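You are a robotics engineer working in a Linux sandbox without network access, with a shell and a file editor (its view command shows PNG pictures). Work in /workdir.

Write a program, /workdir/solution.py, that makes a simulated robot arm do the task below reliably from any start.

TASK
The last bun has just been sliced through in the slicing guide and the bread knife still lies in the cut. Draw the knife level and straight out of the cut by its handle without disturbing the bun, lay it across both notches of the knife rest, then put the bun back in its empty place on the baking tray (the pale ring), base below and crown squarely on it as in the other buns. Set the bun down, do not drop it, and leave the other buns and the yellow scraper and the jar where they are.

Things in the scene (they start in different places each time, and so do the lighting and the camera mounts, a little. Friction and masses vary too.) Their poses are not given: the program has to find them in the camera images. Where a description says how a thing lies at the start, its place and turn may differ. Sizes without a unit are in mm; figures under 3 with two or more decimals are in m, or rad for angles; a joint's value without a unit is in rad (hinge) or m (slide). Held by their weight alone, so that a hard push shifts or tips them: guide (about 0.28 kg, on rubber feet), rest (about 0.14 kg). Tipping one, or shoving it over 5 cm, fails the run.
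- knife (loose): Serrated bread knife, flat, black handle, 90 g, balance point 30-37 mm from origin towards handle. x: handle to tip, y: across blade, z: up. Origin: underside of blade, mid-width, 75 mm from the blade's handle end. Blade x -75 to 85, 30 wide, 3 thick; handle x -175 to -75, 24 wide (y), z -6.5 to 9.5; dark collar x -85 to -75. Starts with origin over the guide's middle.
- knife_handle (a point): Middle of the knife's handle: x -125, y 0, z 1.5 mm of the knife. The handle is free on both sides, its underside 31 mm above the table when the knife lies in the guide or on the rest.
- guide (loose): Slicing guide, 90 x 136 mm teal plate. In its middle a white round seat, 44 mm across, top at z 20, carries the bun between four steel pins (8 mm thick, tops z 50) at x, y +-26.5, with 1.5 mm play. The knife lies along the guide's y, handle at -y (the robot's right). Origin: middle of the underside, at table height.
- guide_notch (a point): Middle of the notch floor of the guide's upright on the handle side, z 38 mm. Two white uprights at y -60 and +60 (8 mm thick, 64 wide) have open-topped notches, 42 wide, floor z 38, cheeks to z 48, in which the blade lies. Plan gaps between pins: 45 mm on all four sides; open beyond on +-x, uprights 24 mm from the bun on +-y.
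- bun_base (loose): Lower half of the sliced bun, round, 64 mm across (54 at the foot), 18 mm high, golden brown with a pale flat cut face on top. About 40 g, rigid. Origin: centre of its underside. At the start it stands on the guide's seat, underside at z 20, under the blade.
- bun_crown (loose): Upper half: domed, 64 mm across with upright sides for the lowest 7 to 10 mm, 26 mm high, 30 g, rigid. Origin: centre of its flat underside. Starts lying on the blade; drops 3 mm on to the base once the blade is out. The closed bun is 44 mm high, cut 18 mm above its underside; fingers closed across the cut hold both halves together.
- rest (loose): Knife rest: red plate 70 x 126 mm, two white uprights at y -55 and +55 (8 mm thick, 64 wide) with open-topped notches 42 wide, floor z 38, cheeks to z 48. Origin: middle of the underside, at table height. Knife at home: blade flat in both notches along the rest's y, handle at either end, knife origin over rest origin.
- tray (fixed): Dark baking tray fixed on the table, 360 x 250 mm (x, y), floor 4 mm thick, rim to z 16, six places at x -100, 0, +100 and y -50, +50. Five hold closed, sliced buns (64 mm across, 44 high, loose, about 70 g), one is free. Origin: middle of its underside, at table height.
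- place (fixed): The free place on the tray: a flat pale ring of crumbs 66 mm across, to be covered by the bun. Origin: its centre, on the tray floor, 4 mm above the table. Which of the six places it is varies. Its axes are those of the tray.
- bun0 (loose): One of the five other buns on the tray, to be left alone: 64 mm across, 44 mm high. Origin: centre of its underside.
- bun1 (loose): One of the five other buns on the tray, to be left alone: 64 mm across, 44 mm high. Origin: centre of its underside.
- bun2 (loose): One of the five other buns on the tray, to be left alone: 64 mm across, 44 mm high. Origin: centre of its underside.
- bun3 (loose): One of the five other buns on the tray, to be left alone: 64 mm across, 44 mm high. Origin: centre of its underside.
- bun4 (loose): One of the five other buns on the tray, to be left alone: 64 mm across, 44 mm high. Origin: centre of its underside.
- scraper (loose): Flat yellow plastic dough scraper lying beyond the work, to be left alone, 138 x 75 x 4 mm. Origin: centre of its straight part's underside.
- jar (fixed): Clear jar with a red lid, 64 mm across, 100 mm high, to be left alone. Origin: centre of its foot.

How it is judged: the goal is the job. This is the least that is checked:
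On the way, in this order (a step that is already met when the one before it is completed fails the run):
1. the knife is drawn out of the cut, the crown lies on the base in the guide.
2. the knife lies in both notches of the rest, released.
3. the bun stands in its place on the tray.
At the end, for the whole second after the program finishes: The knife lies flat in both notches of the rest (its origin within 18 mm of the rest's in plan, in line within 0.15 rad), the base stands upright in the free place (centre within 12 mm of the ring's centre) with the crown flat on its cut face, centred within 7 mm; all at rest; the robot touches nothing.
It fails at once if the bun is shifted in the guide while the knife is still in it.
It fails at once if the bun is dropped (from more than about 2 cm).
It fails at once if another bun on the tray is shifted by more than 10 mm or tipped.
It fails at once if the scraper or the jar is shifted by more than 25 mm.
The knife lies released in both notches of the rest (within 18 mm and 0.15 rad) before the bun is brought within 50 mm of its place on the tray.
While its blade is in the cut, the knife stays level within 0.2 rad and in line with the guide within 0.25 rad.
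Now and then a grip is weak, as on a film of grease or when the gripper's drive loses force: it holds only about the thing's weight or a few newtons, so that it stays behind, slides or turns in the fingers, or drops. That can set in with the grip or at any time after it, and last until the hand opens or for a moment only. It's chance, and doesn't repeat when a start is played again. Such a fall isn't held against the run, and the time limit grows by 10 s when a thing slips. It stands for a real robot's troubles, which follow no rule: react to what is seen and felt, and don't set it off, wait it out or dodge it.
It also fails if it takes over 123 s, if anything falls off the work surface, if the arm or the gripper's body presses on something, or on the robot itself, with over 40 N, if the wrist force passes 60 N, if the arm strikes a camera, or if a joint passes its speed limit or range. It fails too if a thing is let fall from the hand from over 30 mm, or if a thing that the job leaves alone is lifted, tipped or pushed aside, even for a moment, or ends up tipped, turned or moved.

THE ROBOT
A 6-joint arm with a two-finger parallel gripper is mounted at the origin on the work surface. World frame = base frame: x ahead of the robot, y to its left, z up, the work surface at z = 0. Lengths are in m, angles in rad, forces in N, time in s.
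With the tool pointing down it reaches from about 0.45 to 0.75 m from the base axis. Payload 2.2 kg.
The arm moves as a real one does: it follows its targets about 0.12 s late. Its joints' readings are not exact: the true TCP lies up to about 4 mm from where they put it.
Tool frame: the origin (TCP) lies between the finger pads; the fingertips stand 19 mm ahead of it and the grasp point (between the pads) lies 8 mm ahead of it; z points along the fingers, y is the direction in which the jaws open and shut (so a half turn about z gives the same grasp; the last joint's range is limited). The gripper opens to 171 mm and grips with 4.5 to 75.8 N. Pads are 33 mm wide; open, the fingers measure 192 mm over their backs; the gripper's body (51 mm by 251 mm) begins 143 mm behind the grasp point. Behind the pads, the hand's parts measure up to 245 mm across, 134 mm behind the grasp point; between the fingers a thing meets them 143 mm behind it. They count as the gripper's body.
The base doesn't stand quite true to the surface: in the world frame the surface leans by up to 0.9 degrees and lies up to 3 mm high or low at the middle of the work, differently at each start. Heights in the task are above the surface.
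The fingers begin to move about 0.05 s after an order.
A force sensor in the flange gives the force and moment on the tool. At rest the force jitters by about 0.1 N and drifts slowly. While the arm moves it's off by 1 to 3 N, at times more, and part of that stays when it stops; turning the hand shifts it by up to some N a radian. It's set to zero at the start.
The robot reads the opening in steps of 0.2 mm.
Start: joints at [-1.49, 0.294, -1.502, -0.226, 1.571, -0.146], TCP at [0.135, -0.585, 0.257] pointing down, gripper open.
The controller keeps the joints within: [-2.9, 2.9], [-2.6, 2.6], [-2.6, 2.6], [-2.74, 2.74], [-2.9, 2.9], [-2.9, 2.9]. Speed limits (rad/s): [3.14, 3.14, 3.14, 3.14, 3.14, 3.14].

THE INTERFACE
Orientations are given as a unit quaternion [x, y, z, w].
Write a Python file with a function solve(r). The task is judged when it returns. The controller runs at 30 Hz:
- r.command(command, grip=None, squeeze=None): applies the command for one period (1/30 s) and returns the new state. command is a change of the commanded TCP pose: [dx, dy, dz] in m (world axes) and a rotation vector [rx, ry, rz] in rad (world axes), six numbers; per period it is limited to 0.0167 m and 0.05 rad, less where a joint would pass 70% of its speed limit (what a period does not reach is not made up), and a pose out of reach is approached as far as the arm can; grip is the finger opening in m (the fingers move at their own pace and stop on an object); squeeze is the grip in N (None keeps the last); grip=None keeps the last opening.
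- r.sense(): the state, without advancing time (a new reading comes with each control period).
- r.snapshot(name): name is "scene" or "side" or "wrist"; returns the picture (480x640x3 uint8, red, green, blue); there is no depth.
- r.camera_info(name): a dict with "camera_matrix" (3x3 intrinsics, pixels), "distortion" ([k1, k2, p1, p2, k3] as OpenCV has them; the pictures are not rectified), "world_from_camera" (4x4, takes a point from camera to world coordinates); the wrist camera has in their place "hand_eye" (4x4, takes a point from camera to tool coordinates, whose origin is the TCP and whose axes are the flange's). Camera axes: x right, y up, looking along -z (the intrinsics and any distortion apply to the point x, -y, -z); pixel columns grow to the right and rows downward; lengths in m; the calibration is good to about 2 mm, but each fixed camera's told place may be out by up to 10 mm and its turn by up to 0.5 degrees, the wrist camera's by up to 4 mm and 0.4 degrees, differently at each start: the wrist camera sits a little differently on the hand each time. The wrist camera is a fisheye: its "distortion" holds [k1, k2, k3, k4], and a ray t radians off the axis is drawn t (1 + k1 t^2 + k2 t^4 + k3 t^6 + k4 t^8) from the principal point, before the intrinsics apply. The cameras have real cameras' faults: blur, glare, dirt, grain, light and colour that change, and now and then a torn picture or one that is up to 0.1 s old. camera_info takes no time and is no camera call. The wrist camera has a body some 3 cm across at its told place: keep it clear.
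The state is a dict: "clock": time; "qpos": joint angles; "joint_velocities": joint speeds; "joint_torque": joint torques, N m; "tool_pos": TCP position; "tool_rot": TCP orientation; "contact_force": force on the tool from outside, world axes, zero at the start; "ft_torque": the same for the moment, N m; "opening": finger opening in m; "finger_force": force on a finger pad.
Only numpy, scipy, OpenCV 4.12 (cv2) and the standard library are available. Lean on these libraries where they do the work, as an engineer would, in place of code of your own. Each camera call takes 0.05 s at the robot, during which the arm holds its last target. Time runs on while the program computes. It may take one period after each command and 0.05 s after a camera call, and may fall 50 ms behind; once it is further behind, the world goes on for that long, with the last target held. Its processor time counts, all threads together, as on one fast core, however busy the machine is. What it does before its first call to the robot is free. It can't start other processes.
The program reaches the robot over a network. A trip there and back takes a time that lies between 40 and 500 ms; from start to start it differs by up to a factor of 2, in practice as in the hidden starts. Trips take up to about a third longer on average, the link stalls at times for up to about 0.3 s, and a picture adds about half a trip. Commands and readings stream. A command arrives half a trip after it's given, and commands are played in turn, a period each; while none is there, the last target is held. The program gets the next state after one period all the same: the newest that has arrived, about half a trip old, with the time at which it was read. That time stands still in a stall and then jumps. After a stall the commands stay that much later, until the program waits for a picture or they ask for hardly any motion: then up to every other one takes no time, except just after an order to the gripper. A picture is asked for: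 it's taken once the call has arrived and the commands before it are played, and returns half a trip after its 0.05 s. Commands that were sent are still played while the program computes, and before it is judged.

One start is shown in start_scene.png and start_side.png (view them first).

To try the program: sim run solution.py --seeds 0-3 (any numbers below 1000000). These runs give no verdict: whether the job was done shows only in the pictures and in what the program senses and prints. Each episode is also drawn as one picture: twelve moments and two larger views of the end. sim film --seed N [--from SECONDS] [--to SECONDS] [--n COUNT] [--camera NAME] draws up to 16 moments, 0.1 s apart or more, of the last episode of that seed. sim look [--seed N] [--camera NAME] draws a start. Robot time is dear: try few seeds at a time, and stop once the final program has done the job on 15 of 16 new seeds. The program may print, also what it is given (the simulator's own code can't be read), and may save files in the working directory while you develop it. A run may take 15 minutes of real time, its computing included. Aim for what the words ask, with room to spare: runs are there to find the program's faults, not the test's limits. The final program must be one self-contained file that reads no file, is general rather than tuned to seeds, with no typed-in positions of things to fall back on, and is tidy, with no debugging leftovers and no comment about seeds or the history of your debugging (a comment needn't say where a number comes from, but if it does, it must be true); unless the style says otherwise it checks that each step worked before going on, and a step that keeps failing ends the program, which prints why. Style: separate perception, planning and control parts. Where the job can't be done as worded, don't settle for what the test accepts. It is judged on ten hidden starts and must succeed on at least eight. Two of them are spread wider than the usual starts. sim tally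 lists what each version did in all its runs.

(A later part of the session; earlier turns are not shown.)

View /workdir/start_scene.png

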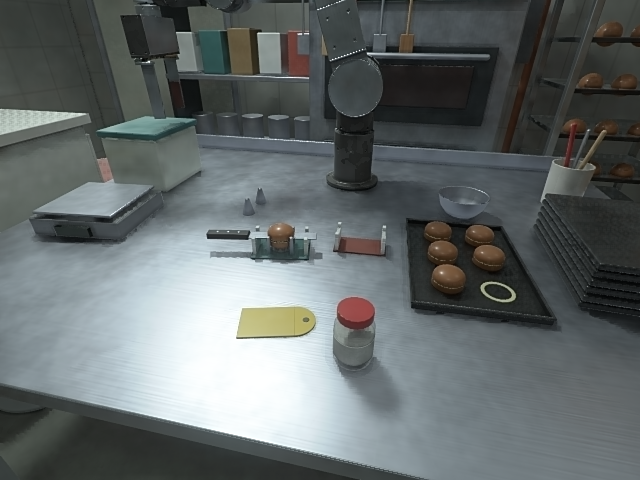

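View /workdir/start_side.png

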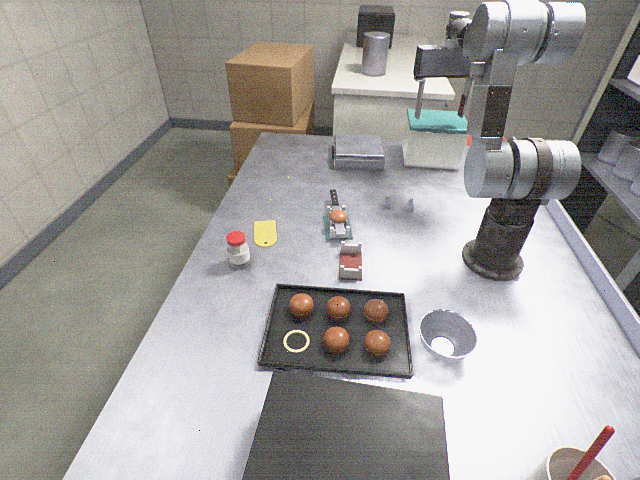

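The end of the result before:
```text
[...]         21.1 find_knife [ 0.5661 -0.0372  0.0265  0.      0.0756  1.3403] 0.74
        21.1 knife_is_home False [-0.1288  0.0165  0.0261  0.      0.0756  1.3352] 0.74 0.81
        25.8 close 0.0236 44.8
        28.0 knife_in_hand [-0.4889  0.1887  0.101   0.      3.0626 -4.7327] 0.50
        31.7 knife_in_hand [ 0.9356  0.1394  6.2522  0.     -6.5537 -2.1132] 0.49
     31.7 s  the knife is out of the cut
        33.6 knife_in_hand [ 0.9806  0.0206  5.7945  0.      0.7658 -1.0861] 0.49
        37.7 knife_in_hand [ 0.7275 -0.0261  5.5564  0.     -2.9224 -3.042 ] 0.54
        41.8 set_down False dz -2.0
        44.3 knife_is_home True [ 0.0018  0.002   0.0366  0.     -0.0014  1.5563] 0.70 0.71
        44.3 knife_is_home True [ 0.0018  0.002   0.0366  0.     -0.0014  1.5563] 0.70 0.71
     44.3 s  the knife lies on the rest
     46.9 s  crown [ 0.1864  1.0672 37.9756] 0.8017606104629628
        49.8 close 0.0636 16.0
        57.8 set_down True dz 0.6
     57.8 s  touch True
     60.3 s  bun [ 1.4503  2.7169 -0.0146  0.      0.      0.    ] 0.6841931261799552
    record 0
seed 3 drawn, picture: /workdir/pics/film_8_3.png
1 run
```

View /workdir/pics/film_8_3.png

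```bash
cd /workdir; cat > dev/show.py <<'E'
import pickle,sys,cv2,numpy as np
np.set_printoptions(precision=4,suppress=True,linewidth=200)
info,log,shots=pickle.load(open(f'dev/runs/r{sys.argv[1]}.pkl','rb'))
a=int(sys.argv[2]) if len(sys.argv)>2 else 0
b=int(sys.argv[3]) if len(sys.argv)>3 else 99
ims=[]
for i,(n,im,s) in enumerate(shots):
    if n=='wrist' and a<=i<=b:
        im=cv2.resize(im[:345,140:480,::-1],None,fx=1.45,fy=1.45,interpolation=cv2.INTER_CUBIC); cv2.putText(im,f"{i} t={s['clock']:.1f}",(5,20),0,.6,(0,0,255),2); ims.append(im)
while len(ims)%4: ims.append(ims[0]*0)
cv2.imwrite('m.png',np.vstack([np.hstack(ims[i:i+4]) for i in range(0,len(ims),4)]))
E
cat > dev/tr.py <<'E'
import pickle,sys,numpy as np
np.set_printoptions(precision=4,suppress=True,linewidth=200)
info,log,shots=pickle.load(open(f'dev/runs/r{sys.argv[1]}.pkl','rb'))
st=int(sys.argv[2])
for a,b in zip(sys.argv[3::2],sys.argv[4::2]):
  for i,(c,k,s) in enumerate(log):
    if float(a)<=s['clock']<=float(b) and (i%st==0 or k): print(f"{s['clock']:.2f}",(c[:3]*1000).round(2),(s['tool_pos']*1000).round(1),s['contact_force'].round(1),s['ft_torque'].round(2),f"{s['opening']*1000:.1f} {s['finger_force']:.1f}",k or '')
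  print()
E
python3 dev/show.py 0 5; python3 dev/tr.py 0 3 14.8 16.8 25 31.5 39.5 42.5 55.5 58.5
```

View /workdir/m.png

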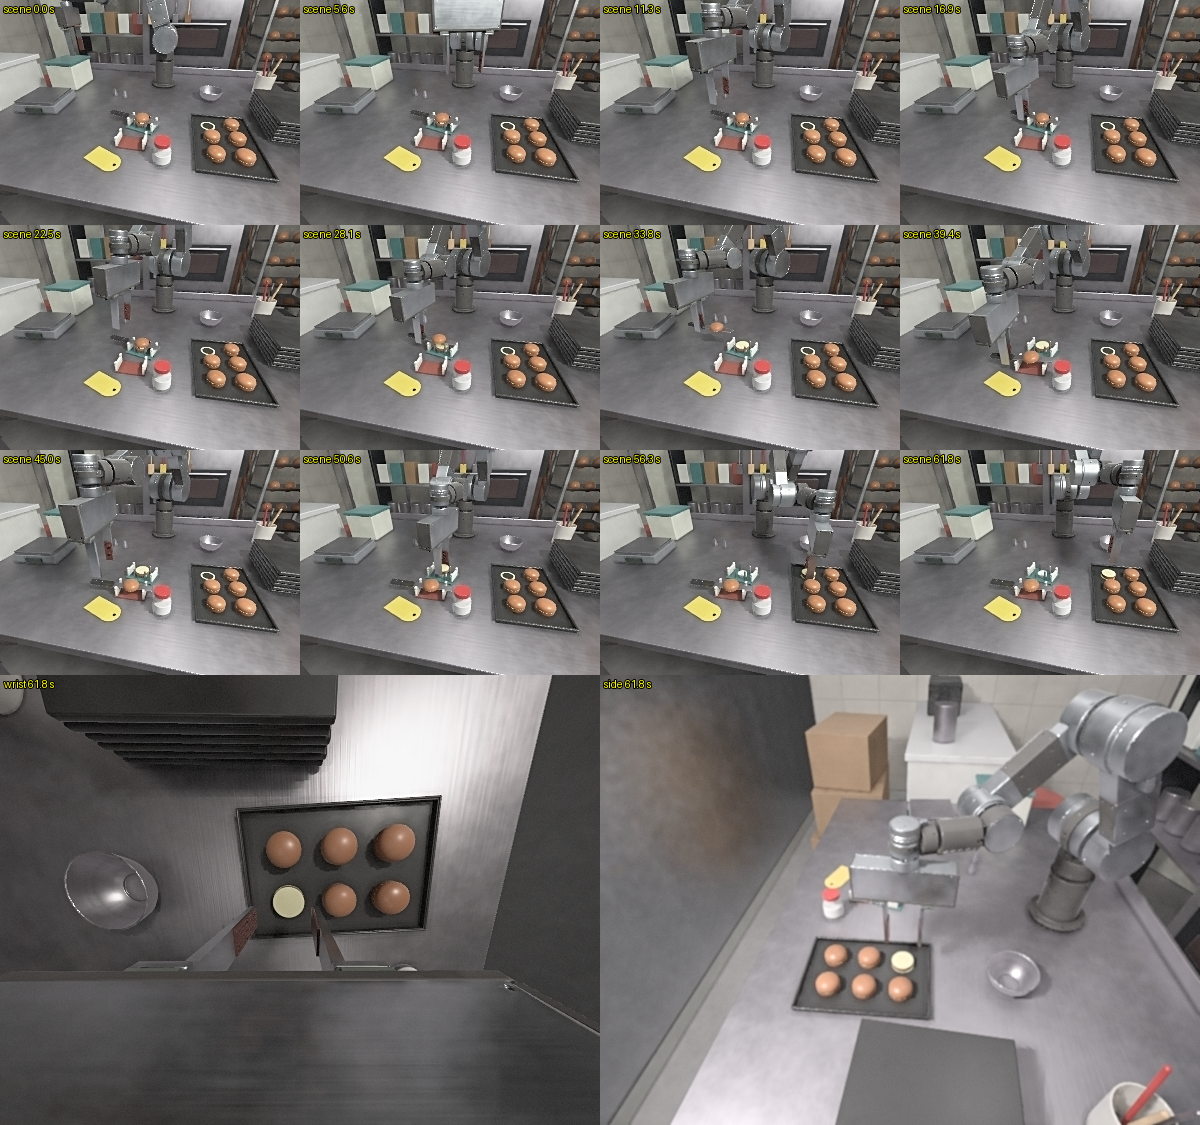

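```text
14.84 [-0.01  0.02 -2.64] [ 543.2 -136.    86.3] [-4.1 -2.6 -0.8] [0.   0.07 0.02] 45.1 0.0 
14.94 [-0.01  0.02 -2.33] [ 543.8 -136.2   84.7] [-3.6 -2.2 -0.1] [-0.02  0.05  0.02] 44.1 0.0 
15.02 [-0.    0.01 -1.49] [ 543.6 -136.1   80.7] [-4.2 -3.3 -0.6] [-0.02  0.06  0.02] 43.9 0.0 
15.14 [-0.    0.   -0.56] [ 542.8 -135.7   70.8] [-2.9 -2.   0.3] [0.   0.06 0.02] 43.9 0.0 
15.23 [-0.    0.   -0.06] [ 542.5 -135.5   63. ] [-4.2 -3.2 -0.4] [-0.    0.06  0.01] 43.9 0.0 
15.33 [0. 0. 0.] [ 542.3 -135.4   55.3] [-3.3 -2.5 -1.3] [0.   0.08 0.  ] 43.9 0.0 
15.44 [0. 0. 0.] [ 542.6 -135.5   48.1] [-3.4 -4.  -1.3] [-0.03  0.04  0.01] 43.9 0.0 
15.51 [0. 0. 0.] [ 542.3 -135.3   44.3] [-2.4 -2.3 -1.7] [-0.02  0.06  0.01] 43.9 0.0 {'grip': 0.0, 'squeeze': 45.0}
15.54 [0. 0. 0.] [ 542.1 -135.2   42.9] [-2.8 -2.7 -1.5] [-0.    0.06  0.02] 43.9 0.0 
15.64 [0. 0. 0.] [ 542.3 -135.3   40.9] [-2.7 -2.  -0.3] [0.   0.06 0.02] 43.9 0.0 
15.74 [0. 0. 0.] [ 542.9 -135.5   41.2] [-2.  -2.2 -0.4] [-0.01  0.04  0.01] 43.9 0.0 
15.84 [0. 0. 0.] [ 542.9 -135.5   41.2] [-2.2 -2.5 -0.5] [-0.    0.06  0.  ] 43.9 0.0 
15.93 [0. 0. 0.] [ 543.  -135.5   41.2] [-2.2 -2.6 -0.1] [-0.01  0.04  0.01] 43.1 0.0 
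16.03 [0. 0. 0.] [ 542.9 -135.5   41.2] [-2.5 -2.6 -0.4] [-0.01  0.06  0.01] 32.3 0.0 
16.14 [0. 0. 0.] [ 542.9 -135.5   41.2] [-2.9 -2.8 -0. ] [0.01 0.05 0.02] 23.8 45.0 
16.24 [0. 0. 0.] [ 542.9 -135.5   41.2] [-2.1 -2.5 -0.5] [-0.    0.04  0.02] 23.8 45.0 
16.32 [0. 0. 0.] [ 542.9 -135.5   41.2] [-2.9 -2.6 -0.1] [-0.01  0.02  0.01] 23.9 10.7 
16.37 [0. 0. 0.] [ 542.9 -135.5   41.2] [-2.6 -2.6 -0.1] [-0.02  0.03  0.01] 23.9 3.5 {'grip': 0.044}
16.43 [0. 0. 0.] [ 542.9 -135.5   41.2] [-3.  -2.4  0.2] [-0.01  0.04  0.01] 23.9 2.7 
16.52 [0. 0. 0.] [ 542.9 -135.5   41.1] [-2.4 -2.8 -0.1] [-0.02 -0.02  0.01] 23.9 2.6 
16.64 [0. 0. 0.] [ 542.8 -135.4   41.1] [-2.7 -2.4  0.1] [-0.05 -0.08 -0.01] 23.9 2.6 
16.74 [0. 0. 0.] [ 542.8 -135.4   41. ] [-2.3 -2.9 -0. ] [-0.04 -0.07 -0.02] 23.9 2.6 

25.03 [0. 0. 0.] [ 540.4 -137.    34.5] [-2.9 -1.3 -0.7] [0.12 0.03 0.02] 43.9 0.0 {'grip': 0.0, 'squeeze': 45.0}
25.06 [0. 0. 0.] [ 540.3 -137.    33.4] [-3.3 -0.9 -0.5] [0.12 0.04 0.03] 43.9 0.0 
25.15 [0. 0. 0.] [ 540.5 -137.1   31.4] [-3.2 -1.7 -0.4] [0.1  0.03 0.01] 43.9 0.0 
25.27 [0. 0. 0.] [ 541.  -137.3   31.6] [-3.2 -2.  -0.6] [0.11 0.03 0.02] 43.9 0.0 
25.35 [0. 0. 0.] [ 541.1 -137.3   31.6] [-3.3 -2.1 -0.6] [0.09 0.05 0.02] 43.9 0.0 
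25.47 [0. 0. 0.] [ 541.1 -137.3   31.6] [-3.  -1.8 -0.5] [0.1  0.04 0.02] 41.9 0.0 
25.57 [0. 0. 0.] [ 541.  -137.3   31.5] [-3.4 -1.8 -0.9] [0.1  0.05 0.02] 31.3 0.0 
25.67 [0. 0. 0.] [ 541.  -137.3   31.5] [-3.7 -2.   0.3] [0.12 0.12 0.02] 23.6 44.8 
25.77 [0. 0. 0.] [ 541.  -137.3   31.5] [-3.3 -2.   0. ] [0.11 0.08 0.04] 23.6 44.8 
25.87 [-0.   -0.    0.05] [ 541.  -137.3   31.5] [-4.2 -2.3  0.7] [0.12 0.16 0.04] 23.6 44.8 
25.96 [-0.02 -0.04  0.74] [ 541.  -137.3   31.5] [-4.6 -2.3  0.8] [0.15 0.22 0.03] 23.6 44.8 
26.06 [-0.02 -0.05  0.96] [ 541.  -137.3   31.5] [-4.2 -2.3  0.8] [0.15 0.23 0.04] 23.6 44.8 
26.16 [-0.02 -0.05  0.96] [ 541.  -137.3   31.5] [-4.2 -1.6  1.5] [0.2  0.25 0.05] 23.6 44.8 
26.25 [-0.02 -0.04  0.74] [ 541.  -137.3   31.5] [-4.3 -1.5  1.7] [0.2  0.23 0.04] 23.6 44.8 
26.37 [-0.   -0.    0.05] [ 541.  -137.3   31.4] [-3.8 -2.2  1.2] [0.   0.12 0.03] 23.6 44.8 
26.46 [-0.03 -0.11 -0.  ] [ 539.8 -136.6   31.4] [-2.9 -1.4 -2.8] [0.02 0.07 0.02] 23.6 44.8 
26.56 [-0.14 -0.59 -0.  ] [ 539.7 -137.1   34.3] [-3.5 -2.6 -2.3] [-0.06  0.06  0.02] 23.6 44.8 
26.66 [-0.31 -1.26 -0.  ] [ 540.  -137.6   38.1] [-2.9 -2.  -2.1] [-0.08  0.07  0.02] 23.6 44.8 
26.77 [-0.37 -1.52 -0.  ] [ 540.  -138.2   41. ] [-3.3 -3.3 -2.4] [-0.15  0.1   0.02] 23.6 44.8 
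26.86 [-0.26 -1.05 -0.  ] [ 540.6 -138.3   42.1] [-3.3 -3.2 -2.2] [-0.14  0.06  0.01] 23.6 44.8 
26.97 [-0.1  -0.39 -0.  ] [ 540.1 -137.9   41.6] [-3.2 -2.2 -2.7] [-0.09  0.1   0.02] 23.6 44.8 
27.06 [-0.01 -0.04 -0.  ] [ 540.1 -139.2   41.8] [-2.5 -2.6 -2.4] [-0.09  0.05  0.01] 23.6 44.8 
27.17 [0. 0. 0.] [ 539.4 -142.9   41.9] [-3.1 -2.9 -2.6] [-0.11  0.07  0.01] 23.6 44.8 
27.27 [0. 0. 0.] [ 538.4 -147.5   42.1] [-4.2 -2.7 -2.2] [-0.15  0.1   0.02] 23.6 44.8 
27.34 [0. 0. 0.] [ 537.7 -150.4   42. ] [-3.8 -2.9 -2.6] [-0.16  0.1   0.02] 23.6 44.8 
28.14 [-0.   -0.    0.04] [ 537.  -152.7   41.7] [-3.4 -2.7 -2.9] [-0.13  0.1   0.02] 23.6 44.8 
28.25 [-0.01 -0.    0.18] [ 537.  -152.7   41.7] [-3.6 -3.  -2.7] [-0.13  0.09  0.02] 23.6 44.8 
28.35 [-0.   -0.01 -0.  ] [ 537.  -152.7   41.7] [-3.4 -2.8 -2.7] [-0.13  0.09  0.02] 23.6 44.8 
28.44 [-0.06 -0.24 -0.  ] [ 537.  -152.7   41.7] [-3.6 -2.8 -2.9] [-0.14  0.09  0.01] 23.6 44.8 
28.53 [-0.21 -0.85 -0.  ] [ 537.  -152.7   41.7] [-3.7 -2.8 -2.8] [-0.13  0.09  0.02] 23.6 44.8 
28.64 [-0.38 -1.53 -0.  ] [ 537.  -152.6   41.7] [-3.6 -2.6 -2.6] [-0.11  0.09  0.02] 23.6 44.8 
28.75 [-0.47 -1.89 -0.01] [ 536.9 -152.7   41.7] [-3.3 -2.6 -2.8] [-0.14  0.1   0.02] 23.6 44.8 
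28.84 [-0.48 -1.94 -0.01] [ 536.8 -152.7   41.9] [-3.3 -2.1 -2.8] [-0.12  0.09  0.03] 23.6 44.8 
28.94 [-0.48 -1.94 -0.01] [ 536.8 -153.3   42.1] [-3.  -2.4 -3.2] [-0.1   0.08  0.02] 23.6 44.8 
29.05 [-0.48 -1.94 -0.01] [ 536.1 -155.7   42.2] [-3.1 -1.7 -2.4] [-0.08  0.07  0.02] 23.6 44.8 
29.14 [-0.48 -1.94 -0.01] [ 534.9 -159.7   42.2] [-3.3 -1.2 -2.1] [-0.08  0.08  0.03] 23.6 44.8 
29.25 [-0.48 -1.94 -0.01] [ 533.4 -165.8   42.4] [-3.9 -1.5 -2.2] [-0.11  0.11  0.03] 23.6 44.8 
29.35 [-0.48 -1.94 -0.01] [ 532.5 -171.9   43.1] [-2.7 -2.9 -1.8] [-0.14  0.07  0.01] 23.6 44.8 
29.45 [-0.48 -1.94 -0.01] [ 531.1 -177.1   42.9] [-2.1 -1.4 -1.6] [-0.09  0.08  0.01] 23.6 44.8 
29.54 [-0.48 -1.94 -0.01] [ 529.6 -182.3   42.5] [-3.1 -2.7 -2.2] [-0.13  0.08  0.01] 23.6 44.8 
29.64 [-0.48 -1.94 -0.01] [ 528.2 -188.1   42.4] [-3.2 -2.  -2.9] [-0.12  0.08  0.01] 23.6 44.8 
29.75 [-0.48 -1.94 -0.01] [ 526.6 -194.3   42.3] [-2.3 -2.  -2.4] [-0.11  0.08  0.01] 23.6 44.8 
29.85 [-0.48 -1.94 -0.01] [ 525.2 -200.1   42.3] [-2.9 -1.9 -2.2] [-0.12  0.09  0.01] 23.6 44.8 
29.95 [-0.48 -1.94 -0.01] [ 523.7 -205.9   42.2] [-2.5 -2.3 -1.8] [-0.12  0.09  0.01] 23.6 44.8 
30.05 [-0.48 -1.94 -0.01] [ 522.3 -211.7   42.2] [-2.5 -2.  -1.7] [-0.12  0.08  0.01] 23.6 44.8 
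30.15 [-0.48 -1.94 -0.01] [ 520.8 -217.5   42.2] [-3.8 -2.5 -2.2] [-0.12  0.1   0.03] 23.6 44.8 
30.24 [-0.48 -1.94 -0.01] [ 519.5 -222.8   42.1] [-3.  -2.4 -1.8] [-0.13  0.09  0.02] 23.6 44.8 
30.35 [-0.48 -1.93 -0.01] [ 517.9 -229.1   42.1] [-3.1 -2.7 -2.3] [-0.12  0.09  0.01] 23.6 44.8 
30.45 [-0.42 -1.7  -0.01] [ 516.5 -234.9   42.1] [-2.6 -2.9 -2.4] [-0.13  0.08  0.02] 23.6 44.8 
30.55 [-0.27 -1.09 -0.  ] [ 515.  -240.7   42.1] [-2.9 -3.  -2.8] [-0.12  0.09  0.01] 23.6 44.8 
30.65 [-0.1  -0.41 -0.  ] [ 513.6 -246.5   42. ] [-3.2 -2.4 -1.7] [-0.12  0.08  0.01] 23.6 44.8 
30.75 [-0.01 -0.04 -0.  ] [ 512.1 -252.3   42. ] [-3.  -2.1 -1.8] [-0.1   0.1   0.02] 23.6 44.8 
30.85 [0. 0. 0.] [ 510.7 -258.1   42. ] [-3.5 -2.3 -1.7] [-0.12  0.1   0.02] 23.6 44.8 
30.94 [0. 0. 0.] [ 509.5 -263.    42. ] [-3.1 -2.6 -1.5] [-0.14  0.1   0.02] 23.6 44.8 
31.05 [0. 0. 0.] [ 508.5 -267.    42. ] [-2.7 -2.8 -2.1] [-0.16  0.1   0.02] 23.6 44.8 

39.59 [0. 0. 0.] [ 695.2 -154.8   41.9] [-2.8 -2.3 -1.5] [-0.1   0.06  0.02] 23.6 44.8 
39.69 [0. 0. 0.] [ 695.3 -154.8   42. ] [-3.2 -2.5 -1.4] [-0.11  0.04  0.02] 23.6 44.8 
39.78 [ 0.    0.   -0.17] [ 695.3 -154.8   41.9] [-2.7 -2.9 -1.5] [-0.11  0.05  0.03] 23.6 44.8 
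39.89 [ 0.    0.   -0.17] [ 695.3 -154.8   42. ] [-3.5 -2.7 -1.2] [-0.11  0.05  0.01] 23.6 44.8 
39.98 [ 0.    0.   -0.17] [ 695.3 -154.8   42. ] [-2.9 -2.9 -1.5] [-0.12  0.05  0.02] 23.6 44.8 
40.07 [ 0.    0.   -0.17] [ 695.2 -154.7   41.9] [-3.7 -2.9 -1.2] [-0.12  0.06  0.03] 23.6 44.8 
40.19 [ 0.    0.   -0.17] [ 695.2 -154.8   41.9] [-3.8 -2.8 -1.1] [-0.11  0.06  0.02] 23.6 44.8 
40.28 [ 0.    0.   -0.17] [ 695.1 -154.7   41.4] [-3.8 -2.8 -1.2] [-0.11  0.06  0.03] 23.6 44.8 
40.38 [ 0.    0.   -0.17] [ 695.  -154.7   40.7] [-3.5 -3.  -2. ] [-0.12  0.06  0.02] 23.6 44.8 
40.48 [ 0.    0.   -0.17] [ 695.  -154.7   40.1] [-3.3 -3.7 -1.9] [-0.12  0.06  0.02] 23.6 44.8 
40.58 [ 0.    0.   -0.17] [ 695.1 -154.7   39.7] [-3.4 -3.6 -2. ] [-0.13  0.06  0.01] 23.6 44.8 
40.69 [ 0.    0.   -0.17] [ 695.1 -154.7   39.2] [-3.9 -3.2 -1.8] [-0.12  0.06  0.02] 23.6 44.8 
40.78 [ 0.    0.   -0.17] [ 695.1 -154.7   38.7] [-3.9 -2.9 -1.5] [-0.12  0.06  0.04] 23.6 44.8 
40.89 [ 0.    0.   -0.17] [ 695.1 -154.7   38.2] [-3.7 -2.8 -1.3] [-0.12  0.06  0.03] 23.6 44.8 
40.98 [0. 0. 0.] [ 695.1 -154.7   37.8] [-3.6 -3.2 -1.4] [-0.11  0.05  0.02] 23.6 44.8 
41.09 [0. 0. 0.] [ 695.1 -154.7   37.2] [-3.6 -2.7 -1.6] [-0.12  0.05  0.01] 23.6 44.8 
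41.17 [0. 0. 0.] [ 695.1 -154.7   36.8] [-3.4 -3.3 -1.9] [-0.12  0.05  0.02] 23.6 44.8 
41.29 [0. 0. 0.] [ 695.1 -154.7   36.2] [-2.8 -3.1 -1.8] [-0.12  0.06  0.02] 23.6 44.8 
41.38 [0. 0. 0.] [ 695.1 -154.7   35.8] [-2.6 -2.9 -2. ] [-0.13  0.05  0.01] 23.6 44.8 
41.48 [0. 0. 0.] [ 695.  -154.7   35.5] [-2.8 -3.1 -2.3] [-0.12  0.06  0.02] 23.6 44.8 
41.58 [0. 0. 0.] [ 695.1 -154.7   35.6] [-2.6 -3.  -2.1] [-0.13  0.04  0.02] 23.6 44.8 
41.69 [0. 0. 0.] [ 695.1 -154.7   35.5] [-3.1 -3.1 -2.3] [-0.12  0.06  0.03] 23.6 44.8 
41.79 [0. 0. 0.] [ 695.1 -154.7   35.6] [-2.8 -2.8 -2.3] [-0.12  0.05  0.02] 23.6 44.8 
41.86 [0. 0. 0.] [ 695.1 -154.7   35.6] [-3.1 -3.5 -1.9] [-0.12  0.07  0.02] 23.6 44.8 {'grip': 0.038}
41.89 [0. 0. 0.] [ 695.1 -154.7   35.5] [-2.8 -2.9 -1.9] [-0.12  0.05  0.01] 23.6 44.8 
41.99 [0. 0. 0.] [ 695.1 -154.7   35.6] [-2.9 -3.1 -2. ] [-0.12  0.05  0.02] 23.6 44.8 
42.09 [0. 0. 0.] [ 695.1 -154.7   35.6] [-3.  -3.  -2.3] [-0.13  0.05  0.02] 23.6 44.8 
42.19 [0. 0. 0.] [ 695.1 -154.7   35.6] [-3.3 -3.5 -2.1] [-0.13  0.05  0.02] 23.6 44.8 
42.29 [0. 0. 0.] [ 695.2 -154.6   35.7] [-3.1 -2.7 -1.2] [0.05 0.03 0.02] 25.7 0.0 
42.39 [0. 0. 0.] [ 695.6 -154.7   36.1] [-2.6 -2.2 -0.9] [-0.    0.03  0.01] 35.2 0.0 
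42.49 [-0.   -0.    0.15] [ 695.4 -154.6   35.8] [-3.1 -2.6 -1.4] [0.   0.07 0.02] 37.6 0.0 

55.55 [ 0.    0.   -0.01] [513.6 269.5  50.5] [-3.6 -3.2 -0.8] [-0.02  0.05  0.02] 63.6 16.0 
55.67 [0. 0. 0.] [513.4 269.5  41.5] [-2.7 -3.1 -0.5] [0.01 0.05 0.02] 63.6 16.0 
55.76 [0. 0. 0.] [513.1 269.4  35.3] [-3.3 -3.4 -1. ] [-0.01  0.05  0.02] 63.6 16.0 
55.87 [0. 0. 0.] [513.  269.4  30.9] [-2.7 -2.3 -2. ] [-0.    0.05  0.01] 63.6 16.0 
55.97 [0. 0. 0.] [513.4 269.6  30.1] [-3.1 -2.6 -1.3] [-0.01  0.05  0.02] 63.6 16.0 
56.07 [0. 0. 0.] [513.8 269.8  30.4] [-2.8 -3.3 -0.4] [0.   0.04 0.01] 63.6 16.0 
56.17 [0. 0. 0.] [513.7 269.8  30.3] [-3.1 -3.3 -1.2] [-0.03  0.06  0.02] 63.6 16.0 
56.26 [-0.  0.  0.] [513.8 269.8  30.4] [-2.7 -3.  -1.2] [-0.02  0.04  0.02] 63.6 16.0 
56.37 [ 0.    0.   -0.17] [513.6 269.7  30.3] [-3.  -3.6 -1.7] [-0.02  0.04  0.01] 63.6 16.0 
56.47 [ 0.    0.   -0.17] [513.6 269.7  30.3] [-2.8 -3.6 -2. ] [-0.02  0.04  0.02] 63.6 16.0 
56.54 [ 0.    0.   -0.17] [513.6 269.7  30.3] [-2.9 -3.5 -1.6] [-0.02  0.05  0.01] 63.6 16.0 
56.66 [ 0.    0.   -0.17] [513.6 269.7  30.2] [-2.6 -3.3 -1.4] [-0.03  0.05  0.01] 63.6 16.0 
56.75 [ 0.    0.   -0.17] [513.5 269.7  30.1] [-2.7 -3.3 -1.3] [-0.02  0.04  0.02] 63.6 16.0 
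56.87 [ 0.    0.   -0.17] [513.5 269.7  29.5] [-3.  -3.5 -1.5] [-0.02  0.06  0.01] 63.6 16.0 
56.97 [ 0.    0.   -0.17] [513.4 269.7  28.9] [-2.8 -3.5 -1.4] [-0.02  0.06  0.01] 63.6 16.0 
57.07 [ 0.    0.   -0.17] [513.4 269.7  28.3] [-2.6 -3.9 -1.5] [-0.02  0.05  0.01] 63.6 16.0 
57.16 [ 0.    0.   -0.17] [513.4 269.7  27.9] [-2.4 -3.  -1.2] [-0.01  0.05  0.02] 63.6 16.0 
57.27 [ 0.    0.   -0.17] [513.5 269.7  27.4] [-2.8 -3.  -1.3] [-0.01  0.05  0.02] 63.6 16.0 
57.37 [ 0.    0.   -0.17] [513.5 269.7  26.9] [-2.7 -2.7 -1.4] [-0.01  0.04  0.03] 63.6 16.0 
57.47 [ 0.    0.   -0.17] [513.7 269.8  26.7] [-2.8 -2.4  0.3] [-0.03  0.08  0.02] 63.6 16.0 
57.54 [-0.   -0.    0.08] [514.  269.9  26.6] [-3.3 -3.5  2.6] [-0.1   0.24  0.02] 63.6 16.0 
57.67 [-0.01 -0.    0.59] [514.5 270.1  26.6] [-4.7 -4.1  6.9] [-0.23  0.69  0.03] 63.6 16.0 
57.74 [-0.  -0.   0.3] [514.8 270.2  26.6] [-4.8 -3.9  9.1] [-0.27  0.87  0.02] 63.6 16.0 
57.83 [0. 0. 0.] [515.2 270.4  26.6] [-5.5 -4.1 11.4] [-0.31  1.07  0.03] 63.6 16.0 {'grip': 0.08}
57.86 [0. 0. 0.] [515.3 270.5  26.6] [-5.5 -4.3 11.8] [-0.31  1.12  0.03] 63.6 16.0 
57.97 [0. 0. 0.] [515.7 270.7  26.6] [-6.2 -4.4 14.9] [-0.36  1.34  0.05] 63.6 16.0 
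58.07 [0. 0. 0.] [515.8 270.7  26.6] [-5.8 -4.5 14.6] [-0.32  1.23  0.03] 63.6 16.0 
58.17 [0. 0. 0.] [515.2 270.4  26.7] [-2.2 -2.3  5.1] [ 0.13 -0.2   0.01] 63.6 16.0 
58.26 [0. 0. 0.] [514.  270.   26.4] [-2.8 -2.1 -0.1] [0.01 0.04 0.02] 65.0 0.0 
58.37 [0. 0. 0.] [512.9 269.6  25.6] [-3.1 -2.8 -1. ] [-0.    0.06  0.02] 75.9 0.0 
58.46 [-0.   -0.    0.03] [513.1 269.6  25.9] [-2.7 -2.4 -1. ] [-0.01  0.05  0.02] 79.3 0.0
```

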